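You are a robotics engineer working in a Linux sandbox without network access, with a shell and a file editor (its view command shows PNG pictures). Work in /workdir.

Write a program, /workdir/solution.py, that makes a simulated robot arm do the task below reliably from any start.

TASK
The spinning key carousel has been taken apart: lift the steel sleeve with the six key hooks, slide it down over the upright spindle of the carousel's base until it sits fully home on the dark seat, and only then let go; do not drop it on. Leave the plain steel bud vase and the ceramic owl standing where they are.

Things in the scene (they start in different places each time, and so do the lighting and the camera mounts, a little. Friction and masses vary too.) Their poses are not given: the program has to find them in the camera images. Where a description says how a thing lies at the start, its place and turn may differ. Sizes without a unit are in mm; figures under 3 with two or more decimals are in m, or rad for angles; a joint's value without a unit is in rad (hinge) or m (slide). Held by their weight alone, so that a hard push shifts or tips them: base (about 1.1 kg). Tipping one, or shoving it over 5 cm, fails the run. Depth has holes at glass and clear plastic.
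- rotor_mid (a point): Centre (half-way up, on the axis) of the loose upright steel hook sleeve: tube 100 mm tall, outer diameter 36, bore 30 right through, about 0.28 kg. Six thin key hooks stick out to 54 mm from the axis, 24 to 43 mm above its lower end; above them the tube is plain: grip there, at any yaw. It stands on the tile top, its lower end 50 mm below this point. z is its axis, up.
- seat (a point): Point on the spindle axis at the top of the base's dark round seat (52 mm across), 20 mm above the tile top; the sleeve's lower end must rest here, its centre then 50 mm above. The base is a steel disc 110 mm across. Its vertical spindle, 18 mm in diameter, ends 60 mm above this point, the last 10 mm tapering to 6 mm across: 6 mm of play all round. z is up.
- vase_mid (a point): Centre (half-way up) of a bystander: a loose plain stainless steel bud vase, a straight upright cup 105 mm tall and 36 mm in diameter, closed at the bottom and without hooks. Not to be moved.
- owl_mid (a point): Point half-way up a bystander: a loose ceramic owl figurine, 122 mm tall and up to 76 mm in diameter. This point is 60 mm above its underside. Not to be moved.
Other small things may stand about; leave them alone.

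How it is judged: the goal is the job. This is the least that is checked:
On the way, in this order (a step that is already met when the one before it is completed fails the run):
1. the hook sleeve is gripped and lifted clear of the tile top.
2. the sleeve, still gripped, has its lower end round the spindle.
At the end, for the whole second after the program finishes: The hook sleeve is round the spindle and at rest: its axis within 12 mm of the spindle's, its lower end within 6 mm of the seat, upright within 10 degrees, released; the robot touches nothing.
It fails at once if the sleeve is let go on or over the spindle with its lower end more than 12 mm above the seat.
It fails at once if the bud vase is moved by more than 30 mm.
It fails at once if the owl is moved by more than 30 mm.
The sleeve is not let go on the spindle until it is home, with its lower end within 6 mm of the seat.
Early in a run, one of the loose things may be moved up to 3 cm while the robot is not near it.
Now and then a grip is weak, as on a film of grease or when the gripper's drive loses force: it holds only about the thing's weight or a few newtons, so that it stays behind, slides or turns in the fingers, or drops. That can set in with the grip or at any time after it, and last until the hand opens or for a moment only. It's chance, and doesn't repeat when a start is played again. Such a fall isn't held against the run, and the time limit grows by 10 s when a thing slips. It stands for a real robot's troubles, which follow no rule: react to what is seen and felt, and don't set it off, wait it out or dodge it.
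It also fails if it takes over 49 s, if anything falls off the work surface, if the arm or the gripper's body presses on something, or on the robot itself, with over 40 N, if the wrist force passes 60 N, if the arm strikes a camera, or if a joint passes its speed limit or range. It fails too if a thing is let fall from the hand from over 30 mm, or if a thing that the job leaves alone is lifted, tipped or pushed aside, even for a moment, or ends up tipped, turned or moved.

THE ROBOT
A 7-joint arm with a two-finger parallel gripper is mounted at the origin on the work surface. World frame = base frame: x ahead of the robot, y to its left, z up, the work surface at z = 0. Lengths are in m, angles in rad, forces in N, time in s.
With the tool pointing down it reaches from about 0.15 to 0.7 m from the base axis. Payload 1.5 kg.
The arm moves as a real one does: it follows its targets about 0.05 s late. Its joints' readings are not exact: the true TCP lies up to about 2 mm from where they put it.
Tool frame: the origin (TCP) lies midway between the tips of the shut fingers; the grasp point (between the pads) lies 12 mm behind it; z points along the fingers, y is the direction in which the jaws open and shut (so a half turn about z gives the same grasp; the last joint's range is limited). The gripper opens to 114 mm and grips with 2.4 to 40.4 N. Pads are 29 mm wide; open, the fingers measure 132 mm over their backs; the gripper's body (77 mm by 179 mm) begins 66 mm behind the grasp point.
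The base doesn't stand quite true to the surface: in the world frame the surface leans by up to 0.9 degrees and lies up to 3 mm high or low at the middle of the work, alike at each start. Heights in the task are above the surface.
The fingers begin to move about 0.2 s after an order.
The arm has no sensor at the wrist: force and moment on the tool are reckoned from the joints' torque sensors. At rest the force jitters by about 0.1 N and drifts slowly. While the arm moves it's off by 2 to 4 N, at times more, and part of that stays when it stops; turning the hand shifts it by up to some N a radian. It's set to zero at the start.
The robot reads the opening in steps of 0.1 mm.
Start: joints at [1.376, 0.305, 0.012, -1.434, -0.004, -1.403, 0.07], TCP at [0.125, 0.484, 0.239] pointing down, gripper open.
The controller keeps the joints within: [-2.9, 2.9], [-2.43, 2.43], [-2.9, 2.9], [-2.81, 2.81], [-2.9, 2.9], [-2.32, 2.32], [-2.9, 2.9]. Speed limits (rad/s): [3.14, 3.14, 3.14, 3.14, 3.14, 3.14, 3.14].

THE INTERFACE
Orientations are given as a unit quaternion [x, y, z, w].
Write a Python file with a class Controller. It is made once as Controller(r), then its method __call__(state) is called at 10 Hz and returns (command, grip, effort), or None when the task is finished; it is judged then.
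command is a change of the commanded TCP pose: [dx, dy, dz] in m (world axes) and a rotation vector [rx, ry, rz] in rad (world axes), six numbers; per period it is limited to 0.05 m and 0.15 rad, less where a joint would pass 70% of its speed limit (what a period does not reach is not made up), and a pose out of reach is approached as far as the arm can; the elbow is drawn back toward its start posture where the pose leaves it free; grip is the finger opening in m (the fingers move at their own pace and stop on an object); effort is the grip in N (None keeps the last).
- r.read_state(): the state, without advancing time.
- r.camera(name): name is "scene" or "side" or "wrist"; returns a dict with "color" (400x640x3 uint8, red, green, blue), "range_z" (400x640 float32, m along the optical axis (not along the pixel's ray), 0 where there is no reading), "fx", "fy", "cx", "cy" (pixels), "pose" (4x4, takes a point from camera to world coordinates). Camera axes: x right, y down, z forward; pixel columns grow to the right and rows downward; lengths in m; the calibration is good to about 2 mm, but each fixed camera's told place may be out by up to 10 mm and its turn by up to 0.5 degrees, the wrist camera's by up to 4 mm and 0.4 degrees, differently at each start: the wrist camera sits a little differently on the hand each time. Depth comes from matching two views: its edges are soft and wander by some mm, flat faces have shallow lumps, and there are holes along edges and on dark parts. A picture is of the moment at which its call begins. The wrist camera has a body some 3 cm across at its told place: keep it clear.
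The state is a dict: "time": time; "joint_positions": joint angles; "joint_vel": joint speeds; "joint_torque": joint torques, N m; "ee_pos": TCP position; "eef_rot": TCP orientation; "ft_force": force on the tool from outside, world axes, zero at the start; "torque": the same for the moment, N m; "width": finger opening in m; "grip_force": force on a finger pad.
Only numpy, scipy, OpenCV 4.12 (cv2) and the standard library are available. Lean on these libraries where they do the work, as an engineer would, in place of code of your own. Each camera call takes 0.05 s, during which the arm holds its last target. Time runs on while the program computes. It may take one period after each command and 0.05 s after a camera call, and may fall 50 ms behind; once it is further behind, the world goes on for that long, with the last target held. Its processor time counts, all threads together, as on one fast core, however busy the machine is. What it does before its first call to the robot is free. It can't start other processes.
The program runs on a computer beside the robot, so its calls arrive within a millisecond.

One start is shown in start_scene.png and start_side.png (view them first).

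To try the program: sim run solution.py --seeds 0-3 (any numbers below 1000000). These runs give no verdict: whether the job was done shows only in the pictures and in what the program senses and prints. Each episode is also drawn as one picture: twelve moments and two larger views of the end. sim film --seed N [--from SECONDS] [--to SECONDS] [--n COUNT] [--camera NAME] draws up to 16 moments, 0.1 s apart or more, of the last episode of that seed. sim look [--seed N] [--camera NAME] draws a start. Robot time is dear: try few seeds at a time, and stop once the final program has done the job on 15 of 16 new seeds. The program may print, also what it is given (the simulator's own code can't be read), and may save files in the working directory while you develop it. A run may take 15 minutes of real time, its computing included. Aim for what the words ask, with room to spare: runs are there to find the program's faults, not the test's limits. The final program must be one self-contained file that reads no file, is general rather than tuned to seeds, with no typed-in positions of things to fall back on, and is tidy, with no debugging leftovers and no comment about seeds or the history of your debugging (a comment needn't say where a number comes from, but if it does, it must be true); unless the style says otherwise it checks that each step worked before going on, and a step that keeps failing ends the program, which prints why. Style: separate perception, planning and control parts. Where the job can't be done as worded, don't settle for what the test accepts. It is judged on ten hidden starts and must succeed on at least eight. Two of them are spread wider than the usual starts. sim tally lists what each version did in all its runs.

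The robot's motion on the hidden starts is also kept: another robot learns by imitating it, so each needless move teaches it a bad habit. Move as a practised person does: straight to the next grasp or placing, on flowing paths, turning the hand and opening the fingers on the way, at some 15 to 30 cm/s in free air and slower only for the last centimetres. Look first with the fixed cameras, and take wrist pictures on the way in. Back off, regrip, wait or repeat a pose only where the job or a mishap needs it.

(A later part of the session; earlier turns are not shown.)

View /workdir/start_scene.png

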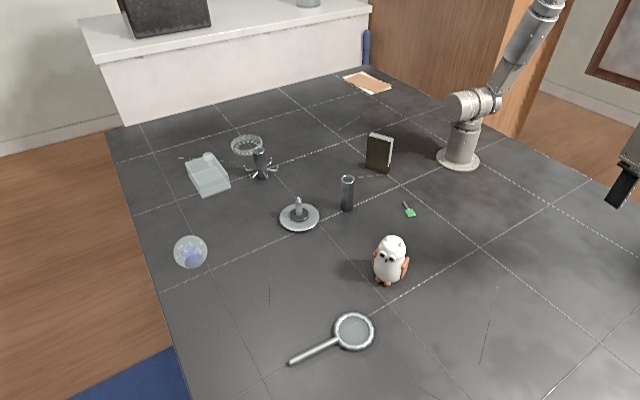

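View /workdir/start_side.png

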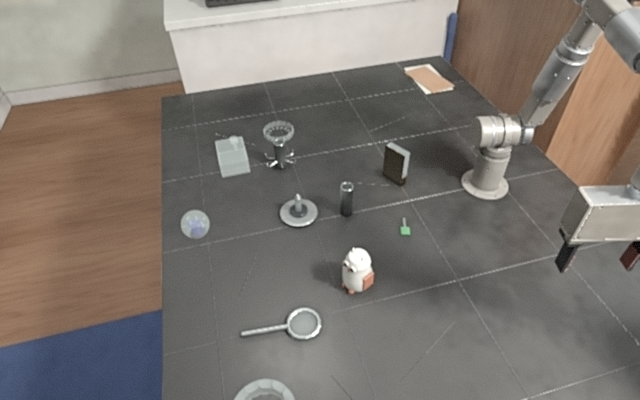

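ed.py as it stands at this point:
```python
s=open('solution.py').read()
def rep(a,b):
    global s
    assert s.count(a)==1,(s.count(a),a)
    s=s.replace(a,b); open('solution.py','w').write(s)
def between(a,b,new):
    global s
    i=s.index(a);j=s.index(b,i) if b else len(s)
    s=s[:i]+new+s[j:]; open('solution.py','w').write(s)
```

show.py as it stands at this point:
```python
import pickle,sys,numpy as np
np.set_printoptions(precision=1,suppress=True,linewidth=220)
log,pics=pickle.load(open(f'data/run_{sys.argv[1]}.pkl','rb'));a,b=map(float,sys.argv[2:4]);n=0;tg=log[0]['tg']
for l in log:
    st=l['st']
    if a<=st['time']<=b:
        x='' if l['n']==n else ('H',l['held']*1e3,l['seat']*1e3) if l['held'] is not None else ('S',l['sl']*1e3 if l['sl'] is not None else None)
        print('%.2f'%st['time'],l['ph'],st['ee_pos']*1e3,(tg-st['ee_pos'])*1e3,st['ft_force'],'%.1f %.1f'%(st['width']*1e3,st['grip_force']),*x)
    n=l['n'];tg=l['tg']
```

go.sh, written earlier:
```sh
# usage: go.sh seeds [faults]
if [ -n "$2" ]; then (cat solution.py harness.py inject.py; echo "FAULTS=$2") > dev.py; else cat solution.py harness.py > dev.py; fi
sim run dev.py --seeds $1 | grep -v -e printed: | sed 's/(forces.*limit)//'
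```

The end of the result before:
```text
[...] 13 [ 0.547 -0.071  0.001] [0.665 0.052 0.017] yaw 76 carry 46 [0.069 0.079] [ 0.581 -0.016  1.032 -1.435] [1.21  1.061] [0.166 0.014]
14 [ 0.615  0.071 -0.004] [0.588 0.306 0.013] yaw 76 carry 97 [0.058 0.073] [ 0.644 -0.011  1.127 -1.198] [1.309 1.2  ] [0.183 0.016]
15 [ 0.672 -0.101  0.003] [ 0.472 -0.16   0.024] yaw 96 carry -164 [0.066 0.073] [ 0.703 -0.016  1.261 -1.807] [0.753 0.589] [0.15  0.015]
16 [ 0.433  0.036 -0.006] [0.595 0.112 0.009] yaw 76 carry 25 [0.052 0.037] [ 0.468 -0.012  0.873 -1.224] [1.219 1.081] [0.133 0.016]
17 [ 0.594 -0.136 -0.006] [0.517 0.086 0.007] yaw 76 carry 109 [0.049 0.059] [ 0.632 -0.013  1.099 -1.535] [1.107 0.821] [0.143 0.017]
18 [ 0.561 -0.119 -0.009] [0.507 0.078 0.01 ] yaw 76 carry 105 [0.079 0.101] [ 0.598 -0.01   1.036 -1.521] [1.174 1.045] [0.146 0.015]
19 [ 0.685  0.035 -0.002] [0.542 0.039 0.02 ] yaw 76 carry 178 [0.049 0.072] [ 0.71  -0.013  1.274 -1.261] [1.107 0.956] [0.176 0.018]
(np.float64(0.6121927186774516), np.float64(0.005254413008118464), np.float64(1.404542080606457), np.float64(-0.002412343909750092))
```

```bash
cd /workdir; bash go.sh 0-3 "{879340:('carry',4,'weak',999),883616:('carry',9,.038,2),897259:('carry',4,.038,2),897794:('carry',12,.038,2)}"
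```

```text
seed 0: ran (12.12 s, 0.12 s of it while the program computed)
  peaks : {'wrist_N': 7.11, 'joint_speed': 0.32}
    fault ('carry', 4, 'weak', 999)
    fault at 3.83
    Attempt 1: the hold wasn't sure, so the sleeve was set down for a new grip.
    The sleeve is home.
    log 879340 off 2.4 h 19.9 tilt 1.6 pics 24 hang [56. 59.]
seed 1: ran (8.3 s, 0.25 s of it while the program computed)
  peaks : {'wrist_N': 6.48, 'joint_speed': 0.25}
    fault ('carry', 9, 0.038, 2)
    fault at 5.34
    Attempt 1: the sleeve slipped out of the fingers.
    Traceback (most recent call last):
      File "/workdir/dev.py", line 1068, in __call__
        try: o=s._tweak(st,super().__call__(st))
                           ~~~~~~~~~~~~~~~~^^^^
      File "/workdir/dev.py", line 784, in __call__
        next(self.steps)
        ~~~~^^^^^^^^^^^^
      File "/workdir/dev.py", line 803, in job
        yield from self.reach(seen=attempt > 0)
      File "/workdir/dev.py", line 856, in reach
        arm.opening, rot = NARROW_OPENING, grasp_fallen(arm.goal, scene.sleeve, scene.clutter)
                                           ~~~~~~~~~~~~^^^^^^^^^^^^^^^^^^^^^^^^^^^^^^^^^^^^^^^
      File "/workdir/dev.py", line 628, in grasp_fallen
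        return cheapest([Rotation.from_euler("xzyz", (np.pi, flip, lean, bearing(sleeve.axis)))
                         ~~~~~~~~~~~~~~~~~~~^^^^^^^^^^^^^^^^^^^^^^^^^^^^^^^^^^^^^^^^^^^^^^^^^^^
      File "scipy/spatial/transform/_rotation.pyx", line 1413, in scipy.spatial.transform._rotation.Rotation.from_euler
    ValueError: Expected axis specification to be a non-empty string of upto 3 characters, got xzyz
    
    log 883616 off 64.6 h 65.5 tilt 111.6 pics 11 hang [55. 72.]
seed 2: ran (7.17 s, 0.17 s of it while the program computed)
  peaks : {'wrist_N': 6.09, 'joint_speed': 0.6}
    fault ('carry', 4, 0.038, 2)
    fault at 4.27
    Attempt 1: the sleeve slipped out of the fingers.
    Traceback (most recent call last):
      File "/workdir/dev.py", line 1068, in __call__
        try: o=s._tweak(st,super().__call__(st))
                           ~~~~~~~~~~~~~~~~^^^^
      File "/workdir/dev.py", line 784, in __call__
        next(self.steps)
        ~~~~^^^^^^^^^^^^
      File "/workdir/dev.py", line 803, in job
        yield from self.reach(seen=attempt > 0)
      File "/workdir/dev.py", line 856, in reach
        arm.opening, rot = NARROW_OPENING, grasp_fallen(arm.goal, scene.sleeve, scene.clutter)
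                                           ~~~~~~~~~~~~^^^^^^^^^^^^^^^^^^^^^^^^^^^^^^^^^^^^^^^
      File "/workdir/dev.py", line 628, in grasp_fallen
        return cheapest([Rotation.from_euler("xzyz", (np.pi, flip, lean, bearing(sleeve.axis)))
                         ~~~~~~~~~~~~~~~~~~~^^^^^^^^^^^^^^^^^^^^^^^^^^^^^^^^^^^^^^^^^^^^^^^^^^^
      File "scipy/spatial/transform/_rotation.pyx", line 1413, in scipy.spatial.transform._rotation.Rotation.from_euler
    ValueError: Expected axis specification to be a non-empty string of upto 3 characters, got xzyz
    
    log 897259 off 242.4 h 11.7 tilt 44.6 pics 10 hang [56. 97.]
seed 3: ran (10.47 s, 0.42 s of it while the program computed)
  peaks : {'wrist_N': 6.67, 'joint_speed': 0.61}
    fault ('carry', 12, 0.038, 2)
    fault at 5.22
    Attempt 1: the sleeve slipped out of the fingers.
    Traceback (most recent call last):
      File "/workdir/dev.py", line 1068, in __call__
        try: o=s._tweak(st,super().__call__(st))
                           ~~~~~~~~~~~~~~~~^^^^
      File "/workdir/dev.py", line 784, in __call__
        next(self.steps)
        ~~~~^^^^^^^^^^^^
      File "/workdir/dev.py", line 803, in job
        yield from self.reach(seen=attempt > 0)
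      File "/workdir/dev.py", line 856, in reach
        arm.opening, rot = NARROW_OPENING, grasp_fallen(arm.goal, scene.sleeve, scene.clutter)
                                           ~~~~~~~~~~~~^^^^^^^^^^^^^^^^^^^^^^^^^^^^^^^^^^^^^^^
      File "/workdir/dev.py", line 628, in grasp_fallen
        return cheapest([Rotation.from_euler("xzyz", (np.pi, flip, lean, bearing(sleeve.axis)))
                         ~~~~~~~~~~~~~~~~~~~^^^^^^^^^^^^^^^^^^^^^^^^^^^^^^^^^^^^^^^^^^^^^^^^^^^
      File "scipy/spatial/transform/_rotation.pyx", line 1413, in scipy.spatial.transform._rotation.Rotation.from_euler
    ValueError: Expected axis specification to be a non-empty string of upto 3 characters, got xzyz
    
    log 897794 off 98.0 h 63.2 tilt 117.1 pics 19 hang [55. 57.]
seed 0 drawn, picture: /workdir/pics/film_48_0.png
seed 1 drawn, picture: /workdir/pics/film_48_1.png
seed 2 drawn, picture: /workdir/pics/film_48_2.png
seed 3 drawn, picture: /workdir/pics/film_48_3.png
4 run
```

```bash
cd /workdir; python3 - <<'E'
from ed import *
rep('Rotation.from_euler("xzyz", (np.pi, flip, lean, bearing(sleeve.axis)))','Rotation.from_euler("zyz", (flip, np.pi + lean, bearing(sleeve.axis)))')
E
wc -l solution.py; bash go.sh 1-3 "{879340:('carry',4,'weak',999),883616:('carry',9,.038,2),897259:('carry',4,.038,2),897794:('carry',12,.038,2)}"
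```

```text
1049 solution.py
seed 1: ran (8.27 s, 0.22 s of it while the program computed)
  peaks : {'wrist_N': 6.48, 'joint_speed': 0.25}
    fault ('carry', 9, 0.038, 2)
    fault at 5.34
    Attempt 1: the sleeve slipped out of the fingers.
    Giving up: the sleeve lies where or so that the hand can't take it.
    log 883616 off 64.6 h 65.5 tilt 111.6 pics 11 hang [55. 72.]
seed 2: ran (14.55 s, 0.15 s of it while the program computed)
  peaks : {'wrist_N': 6.99, 'joint_speed': 0.77}
    fault ('carry', 4, 0.038, 2)
    fault at 4.25
    Attempt 1: the sleeve slipped out of the fingers.
    The sleeve is home.
    log 897259 off 1.5 h 19.5 tilt 2.1 pics 24 hang [39. 75.]
seed 3: ran (15.83 s, 0.28 s of it while the program computed)
  peaks : {'wrist_N': 7.04, 'joint_speed': 0.74}
    fault ('carry', 12, 0.038, 2)
    fault at 5.22
    Attempt 1: the sleeve slipped out of the fingers.
    The sleeve is home.
    log 897794 off 3.9 h 20.5 tilt 3.6 pics 27 hang [56. 75.]
seed 1 drawn, picture: /workdir/pics/film_51_1.png
seed 2 drawn, picture: /workdir/pics/film_51_2.png
seed 3 drawn, picture: /workdir/pics/film_51_3.png
3 run
```

View /workdir/pics/film_51_1.png

View /workdir/pics/film_51_2.png

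```bash
cd /workdir; python3 show.py 897259 4 15 | cut -c1-190
```

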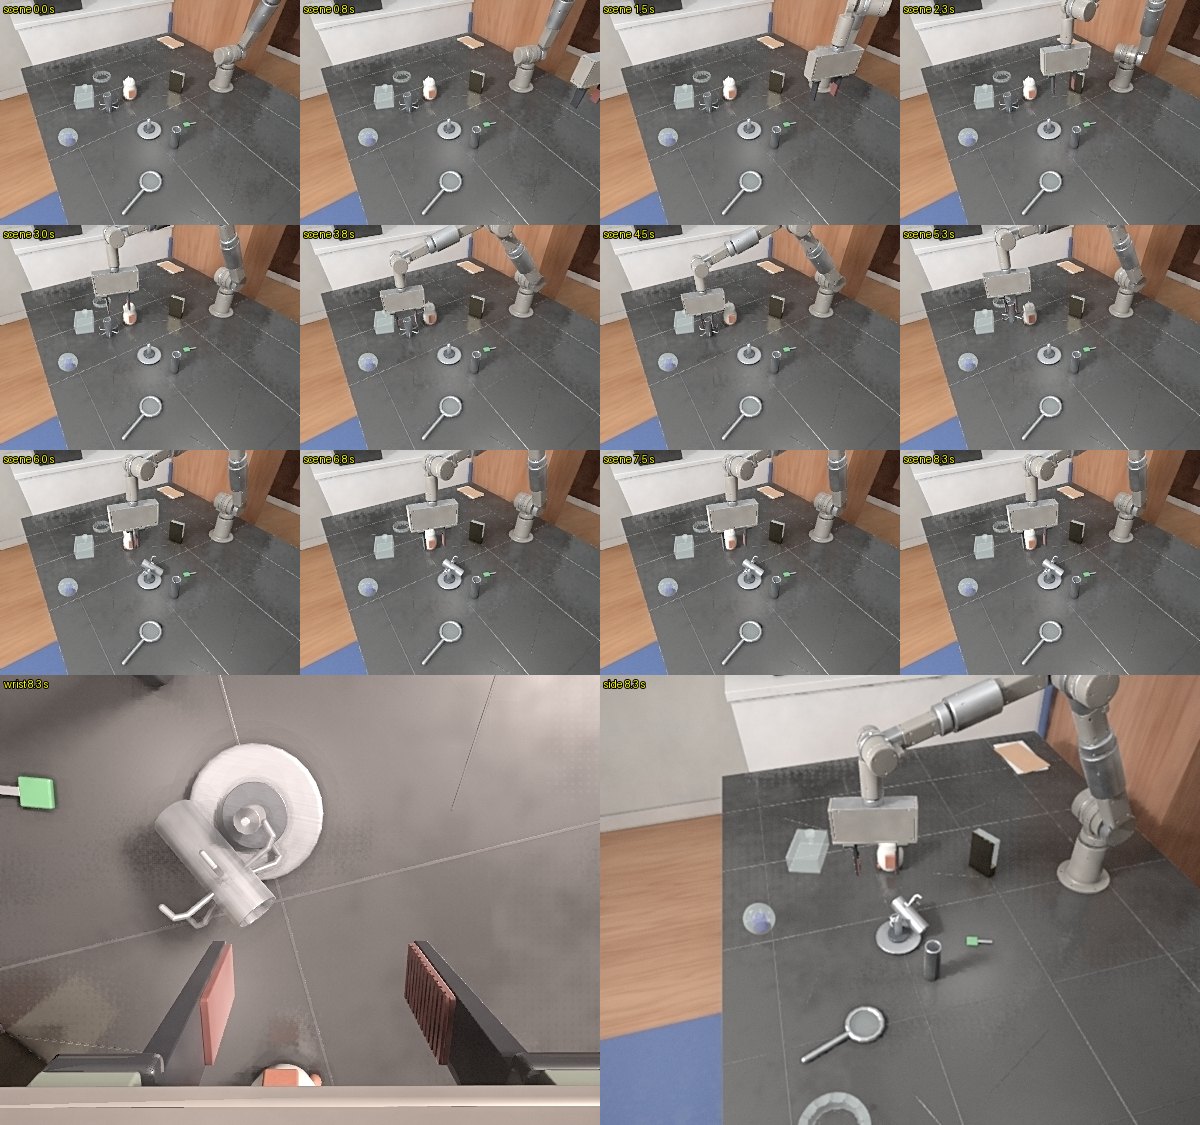

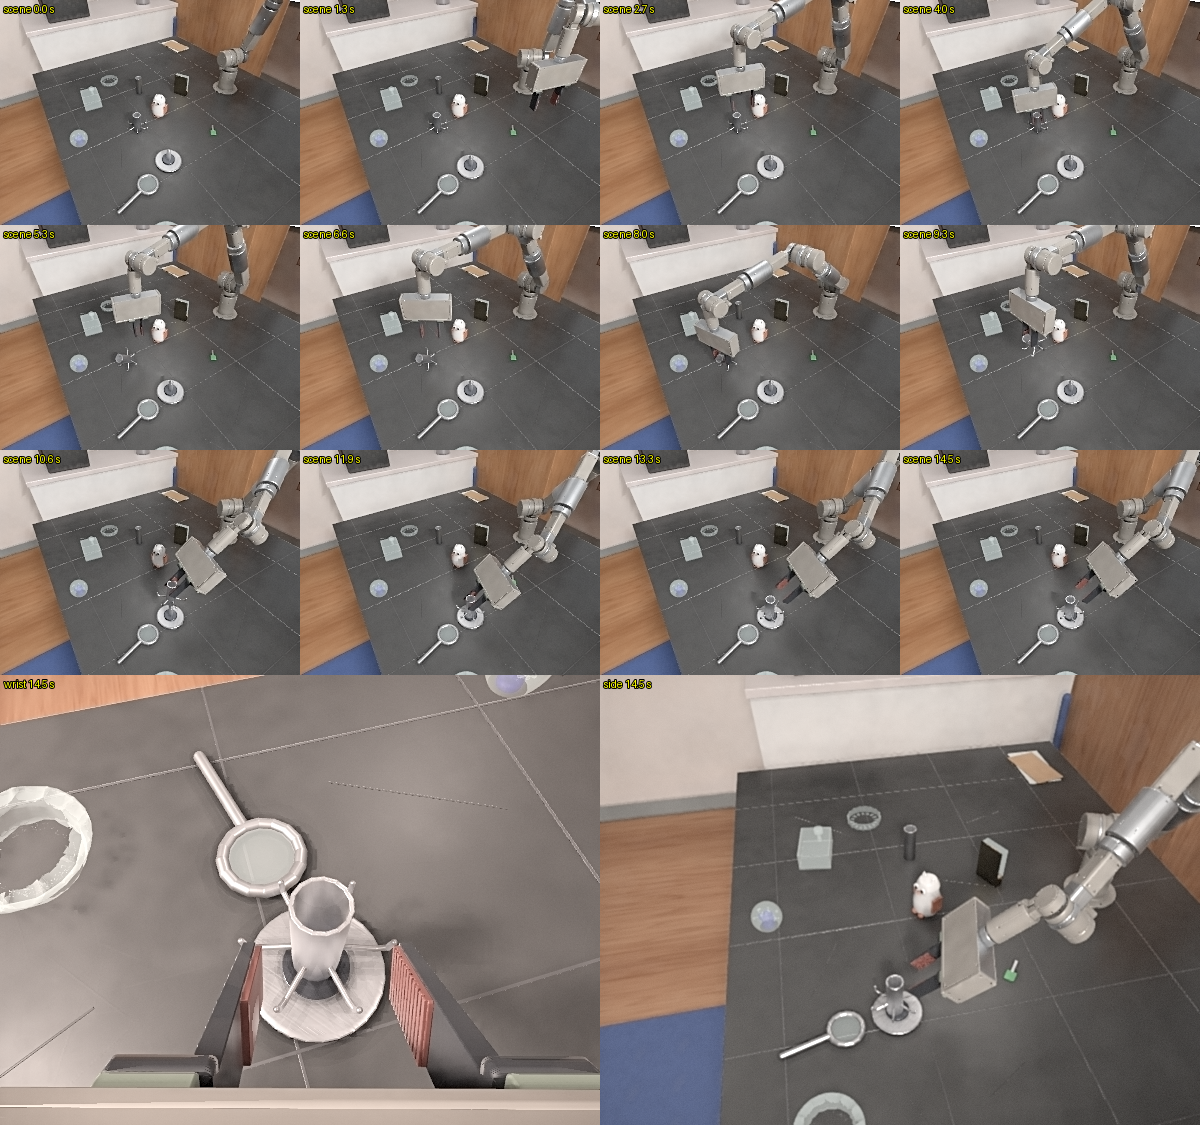

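```text
4.05 carry [613.   23.9  57.9] [ 0.4 -0.6  4. ] [ 1.8 -1.6 -2.5] 35.9 35.0
4.15 carry [611.6  23.6  64.3] [ 1.8 -0.2  7.7] [-0.6 -1.7 -5.2] 35.9 35.0
4.25 carry [609.7  23.2  79.2] [3.7 0.1 9.6] [ 0.8 -0.9 -3.9] 35.9 35.0 H [   -0.2     0.3    56.      3.     -3.8 -1000. ] [591.5 250.8  17.3]
4.40 carry [613.2  23.5  99.1] [-0.2 -0.8 10.7] [ 2.3  0.5 -4.1] 35.9 35.0
4.50 carry [611.5  23.3 120.9] [1.1 3.1 9.9] [-1.7 -0.3 -2.2] 35.9 35.0
4.60 carry/set_down [614.4  28.9 141.9] [-2.7  8.6  5.6] [ 1.6 -2.9 -0.5] 37.7 0.0 H [  -1.1    2.7   74.9    1.9  -30.1 -999.5] [591.5 250.8  17.5]
4.75 carry/set_down [611.6  42.4 152.8] [-0.5  0.7  0.2] [ 0.6 -0.7 -1.9] 35.5 0.0 H [  -1.1    2.7   74.9    1.9  -30.1 -999.5] [591.5 250.8  17.6]
4.90 find_again/let_go [612.4  45.  154.3] [-1.3  0.3 -7. ] [ 0.9 -1.4  0. ] 20.2 0.0
5.00 find_again/let_go [614.3  45.  152.7] [-3.2  0.2 -5.5] [ 0.2  0.5 -1.3] 9.0 0.0
5.10 find_again/let_go [614.2  43.7 151.3] [-3.1  1.6 -4. ] [ 0.5 -1.8 -0.7] 1.3 0.0
5.20 find_again/let_go [612.3  45.  148.7] [-1.2  0.3 -1.4] [-0.7 -1.   0.6] 8.3 0.0
5.30 find_again/let_go [610.9  45.4 147. ] [ 0.2 -0.2  0.3] [-0.3 -0.   0.2] 19.1 0.0
5.40 find_again/let_go [610.6  45.5 146.3] [ 0.5 -0.3  1. ] [-0.8 -0.3  1.2] 30.3 0.0
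5.50 find_again/let_go [610.4  45.5 145.9] [ 0.7 -0.2  1.4] [-0.8 -0.5  1.1] 41.6 0.0
5.60 find_again/watch_sleeve [610.4  45.4 145.6] [ 0.7 -0.2  1.7] [-0.7 -0.3  0.7] 52.8 0.0 H [  -1.1    2.7   74.9    1.9  -30.1 -999.5] [591.5 250.8  17.5]
5.75 reach [610.6  45.4 145.3] [ 0.5 -0.1  2. ] [-0.4 -0.9  1. ] 69.9 0.0 H [  -1.1    2.7   74.9    1.9  -30.1 -999.5] [591.5 250.8  17.5]
5.95 reach [610.6  45.4 145.1] [ 0.5 -0.1  5. ] [-0.4 -0.5  1.5] 79.8 0.0
6.05 reach [608.5  45.2 148.6] [4.  0.4 8.6] [-0.9 -0.5 -0.7] 80.0 0.0
6.15 reach [613.9  45.4 157.9] [3.  0.8 2.1] [ 0.4 -0.  -0.5] 73.0 0.0
6.25 reach [621.   46.6 163.4] [ 3.3  0.9 -3.4] [ 0.3 -1.3 -0.2] 62.9 0.0
6.35 reach [628.8  48.  163.4] [ 5.7  1.2 -3.4] [-1.1 -2.1 -0.3] 60.4 0.0
6.45 reach [641.4  49.9 162.8] [ 4.2  1.2 -2.8] [-2.  -0.3 -0.7] 60.1 0.0 H [  -1.1    2.7   74.9    1.9  -30.1 -999.5] [604.  272.1  17. ]
6.60 reach [650.3  51.5 162.8] [ 6.4  1.1 -2.8] [-1.8 -1.4  0.5] 60.0 0.0
6.70 reach [662.1  52.9 162.4] [ 5.7  1.5 -2.4] [-0.3 -1.4 -0.6] 60.0 0.0
6.80 reach [673.6  55.  161.9] [ 5.2  1.2 -1.8] [-0.2 -1.6 -0.5] 60.0 0.0
6.90 reach [685.2  57.  160.2] [ 4.2  1.  -4. ] [-2.4 -1.6 -1.2] 60.0 0.0
7.00 reach [695.6  58.5 152.7] [ 3.3  0.8 -7.9] [-1.5 -3.   1.2] 60.0 0.0
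7.10 reach [702.7  60.  138.2] [ 2.3 -0.  -8.6] [-1.6 -1.   0.4] 60.0 0.0 H [  -1.1    2.7   74.9    1.9  -30.1 -999.5] [603.8 271.5  16.9]
7.25 reach [705.1  60.1 123.9] [ 3.4  0.1 -9.3] [-2.3 -1.5  3. ] 60.0 0.0
7.35 reach [709.9  60.5 109.1] [-1.1 -0.6 -9.8] [-1.1  0.3  0.2] 60.0 0.0 H [  -1.1    2.7   74.9    1.9  -30.1 -999.5] [603.7 271.7  16.8]
7.50 reach [710.6  60.   93.9] [-2.8 -0.6 -9.5] [-0.4 -1.4  1.1] 60.0 0.0
7.60 reach [708.8  59.7  77.9] [-2.2 -0.8 -8.7] [-0.2 -1.4  0.2] 60.0 0.0 H [  -1.1    2.7   74.9    1.9  -30.1 -999.5] [603.8 271.7  16.7]
7.75 reach [708.1  59.1  64.7] [-2.1 -0.4 -6.9] [ 1.  -1.1  1. ] 60.0 0.0
7.85 grip [705.6  59.1  55. ] [ 0.1 -0.5 -1. ] [-1.1 -0.6 -0.6] 60.0 0.0
7.95 grip [705.2  58.8  52.8] [ 0.5 -0.2  1.2] [-0.7 -2.3  0.6] 60.0 0.0
8.05 grip [705.2  58.6  52.2] [0.5 0.  1.8] [ 0.4 -0.6  0.6] 60.0 0.0
8.15 grip [705.   58.5  51.5] [0.7 0.1 2.5] [-0.6 -1.2  1. ] 53.0 0.0
8.25 grip [704.8  58.5  50.8] [0.9 0.1 3.2] [-1.1 -0.6  0.5] 42.2 0.0
8.35 carry [704.7  58.4  50.5] [1.  0.1 3.5] [-0.6 -0.8  0.6] 36.1 35.0
8.45 carry [704.6  58.8  51.2] [ 1.1 -0.2  6.3] [ 1.8 -1.  -3.4] 36.1 35.0
8.55 carry [701.6  58.9  57.1] [ 4.1 -0.3 10.8] [-2.3 -1.8 -5.1] 36.1 35.0
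8.65 carry [703.3  58.7  73.6] [ 2.3 -0.1 11.8] [ 0.  -1.4 -2.7] 36.1 35.0 H [ -49.5    0.1   40.6  666.4   -5.6 -745.6] [603.7 271.6  16.6]
8.80 carry [704.3  58.8  95.2] [ 1.8 -0.  11.9] [ 0.1 -2.1 -3.5] 36.1 35.0
8.90 carry [705.2  59.4 116.9] [-0.2  1.9 12. ] [ 1.4 -1.5 -3.3] 36.1 35.0
9.00 carry [704.5  61.9 140.2] [-2.8  6.8 10.5] [ 0.1 -2.9 -4.2] 36.1 35.0
9.10 carry [701.3  72.1 162. ] [-5.   9.2  6.1] [ 0.8 -1.8 -1.8] 36.1 35.0
9.20 carry [695.2  87.3 176.8] [-6.5 11.5  1.8] [ 0.  -2.3 -3.2] 36.1 35.0
9.30 carry [684.3 106.8 184.4] [-3.7 10.7 -2.3] [-2.4 -2.  -1.9] 36.1 35.0 H [ -49.6   -0.1   40.3  668.8   -2.1 -743.5] [603.2 271.6  17. ]
9.45 carry [679.6 129.2 185. ] [-7.6  6.7 -2.7] [ 3.8 -3.6 -1. ] 36.1 35.0
9.55 carry [666.8 139.3 184.6] [-3.  15.3 -2.2] [-0.3 -3.1 -2.4] 36.1 35.0
9.65 carry [657.7 165.2 184.2] [-2.   8.2 -1.8] [-0.7 -2.6 -1.6] 36.1 35.0 H [ -49.8    0.2   40.3  668.7   -5.1 -743.5] [602.7 271.7  17. ]
9.80 carry [651.3 183.8 184.1] [-4.   8.7 -1.7] [ 0.3 -2.1 -3.3] 36.1 35.0
9.90 carry [643.3 194.8 184.7] [-4.2 16.5 -2.3] [ 1.  -5.  -3.2] 36.1 35.0
10.00 carry [631.9 223.7 184.1] [-0.9  6.3 -1.7] [-3.8 -0.8 -2.4] 36.1 35.0 H [ -49.8    0.1   40.1  669.5   -5.7 -742.8] [603.2 270.6  16.9]
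10.15 carry [626.7 239.5 187.7] [-2.7  6.8 -5.4] [-0.8 -3.2 -3.4] 36.1 35.0
10.25 carry [620.7 251.7 185.4] [-2.2  7.1 -5.8] [-1.3 -1.  -3.5] 36.1 35.0
10.35 carry [614.3 270.9 178.5] [ 1.  -4.6 -7.1] [-1.3  1.  -3.6] 36.1 35.0 H [ -49.8    0.3   40.3  667.7   -9.  -744.4] [602.4 269.9  17. ]
10.50 carry [613.4 272.7 169.9] [-0.1 -4.3 -8.9] [-1.  -0.2 -0.9] 36.1 35.0
10.60 insert/lower [613.2 267.5 158.6] [ 0.2  0.8 -5.8] [-1.8 -2.5 -3.3] 36.1 35.0
10.70 insert/lower [614.  267.8 151.3] [-0.7  0.5 -3.4] [-0.3 -0.6 -2.6] 36.1 35.0 H [ -49.9    0.2   40.2  669.8   -4.3 -742.5] [602.6 272.1  17. ]
10.85 insert/lower [615.3 267.6 146. ] [-1.8  1.9 -3.2] [-1.9 -1.9 -2.1] 36.1 35.0
10.95 insert/lower [614.9 268.2 140. ] [-1.4  1.9 -2.2] [-0.6 -1.4 -3.6] 36.1 35.0
11.05 insert/lower [614.8 268.4 134.9] [-1.2  1.8 -2. ] [-0.9 -0.  -2.5] 36.1 35.0 H [ -49.8   -0.2   40.4  667.1    1.4 -744.9] [603.  270.4  17. ]
11.20 insert/lower [615.  268.7 130.3] [-1.3  0.3 -2.4] [-1.4 -0.5 -1.8] 36.1 35.0
11.30 insert/lower [614.6 269.  122. ] [-0.9 -0.6 -5.2] [ 0.1 -1.2 -2.1] 36.1 35.0
11.40 insert/lower [613.  269.6 109.1] [ 0.7 -1.4 -3.2] [-1.9 -0.1 -2.5] 36.1 35.0 H [ -50.4    0.8   39.7  677.3  -12.3 -735.6] [603.  270.4  17. ]
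11.55 insert/lower [614.2 270.1 100.1] [ 0.2 -1.7 -4.6] [-1.8 -0.7 -0.9] 36.1 35.0
11.65 insert/lower [613.7 269.3  90.8] [ 1.  -0.8 -1.5] [-1.4 -2.8 -3.3] 36.1 35.0
11.75 insert/lower [614.6 268.6  86.4] [ 0.2 -0.  -0.8] [-0.1 -0.6 -1.6] 36.1 35.0
11.85 insert/lower [615.2 267.5  84.3] [-0.4  1.1 -1. ] [-0.7 -1.2 -2.3] 36.1 35.0
11.95 insert/lower [615.3 268.   82.5] [-0.5  0.6 -1.1] [-1.  -1.  -1.6] 36.1 35.0
12.05 insert/lower [615.3 267.9  80.5] [-0.5  0.6 -1.1] [-0.3 -1.5 -2.9] 36.1 35.0
12.15 insert/lower [616.3 267.9  80.2] [-1.4  0.7 -2.8] [-2.2 -0.2  1. ] 36.1 35.0
12.25 let_go [617.  268.1  80.2] [-2.1  0.4 -4.8] [-2.8 -1.2  5.3] 36.1 35.0 H [ -51.3    0.6   38.6  689.4  -11.7 -724.3] [603.  270.4  17. ]
12.40 let_go [617.2 268.2  80.1] [-2.3  0.3 -4.8] [-2.7 -2.   6.6] 36.1 35.0
12.50 let_go [617.1 268.2  80.2] [-2.3  0.3 -4.8] [-2.6 -2.2  6.1] 36.1 35.0
12.60 withdraw/finish [616.1 267.2  77.7] [-1.2  1.3 -2.3] [-2.3 -2.2 -1.7] 43.0 0.0
12.70 withdraw/finish [615.2 265.3  76.6] [-2.8  3.9  1.7] [-1.5 -2.4  0.2] 53.9 0.0
12.80 withdraw/finish [608.8 266.1  79.2] [-3.8  5.4  7.9] [-2.  -2.8 -1.9] 59.3 0.0
12.90 withdraw/finish [598.2 272.   91.3] [-5.4  3.3 10.4] [-1.3 -2.3 -0.6] 59.9 0.0
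13.00 withdraw/finish [585.2 279.9 106.4] [-4.6 -0.8  9.9] [-1.1 -2.1 -1.7] 60.0 0.0
13.10 withdraw/finish [575.  287.7 119. ] [-1.8 -6.4  6.2] [-0.8 -1.2 -0.1] 60.0 0.0
13.20  [570.1 285.4 125.7] [ 0.7 -3.4  2.4] [-2.7 -0.7 -1.6] 60.0 0.0 H [ -51.3    0.6   38.6  689.4  -11.7 -724.3] [603.  270.4  17. ]
```

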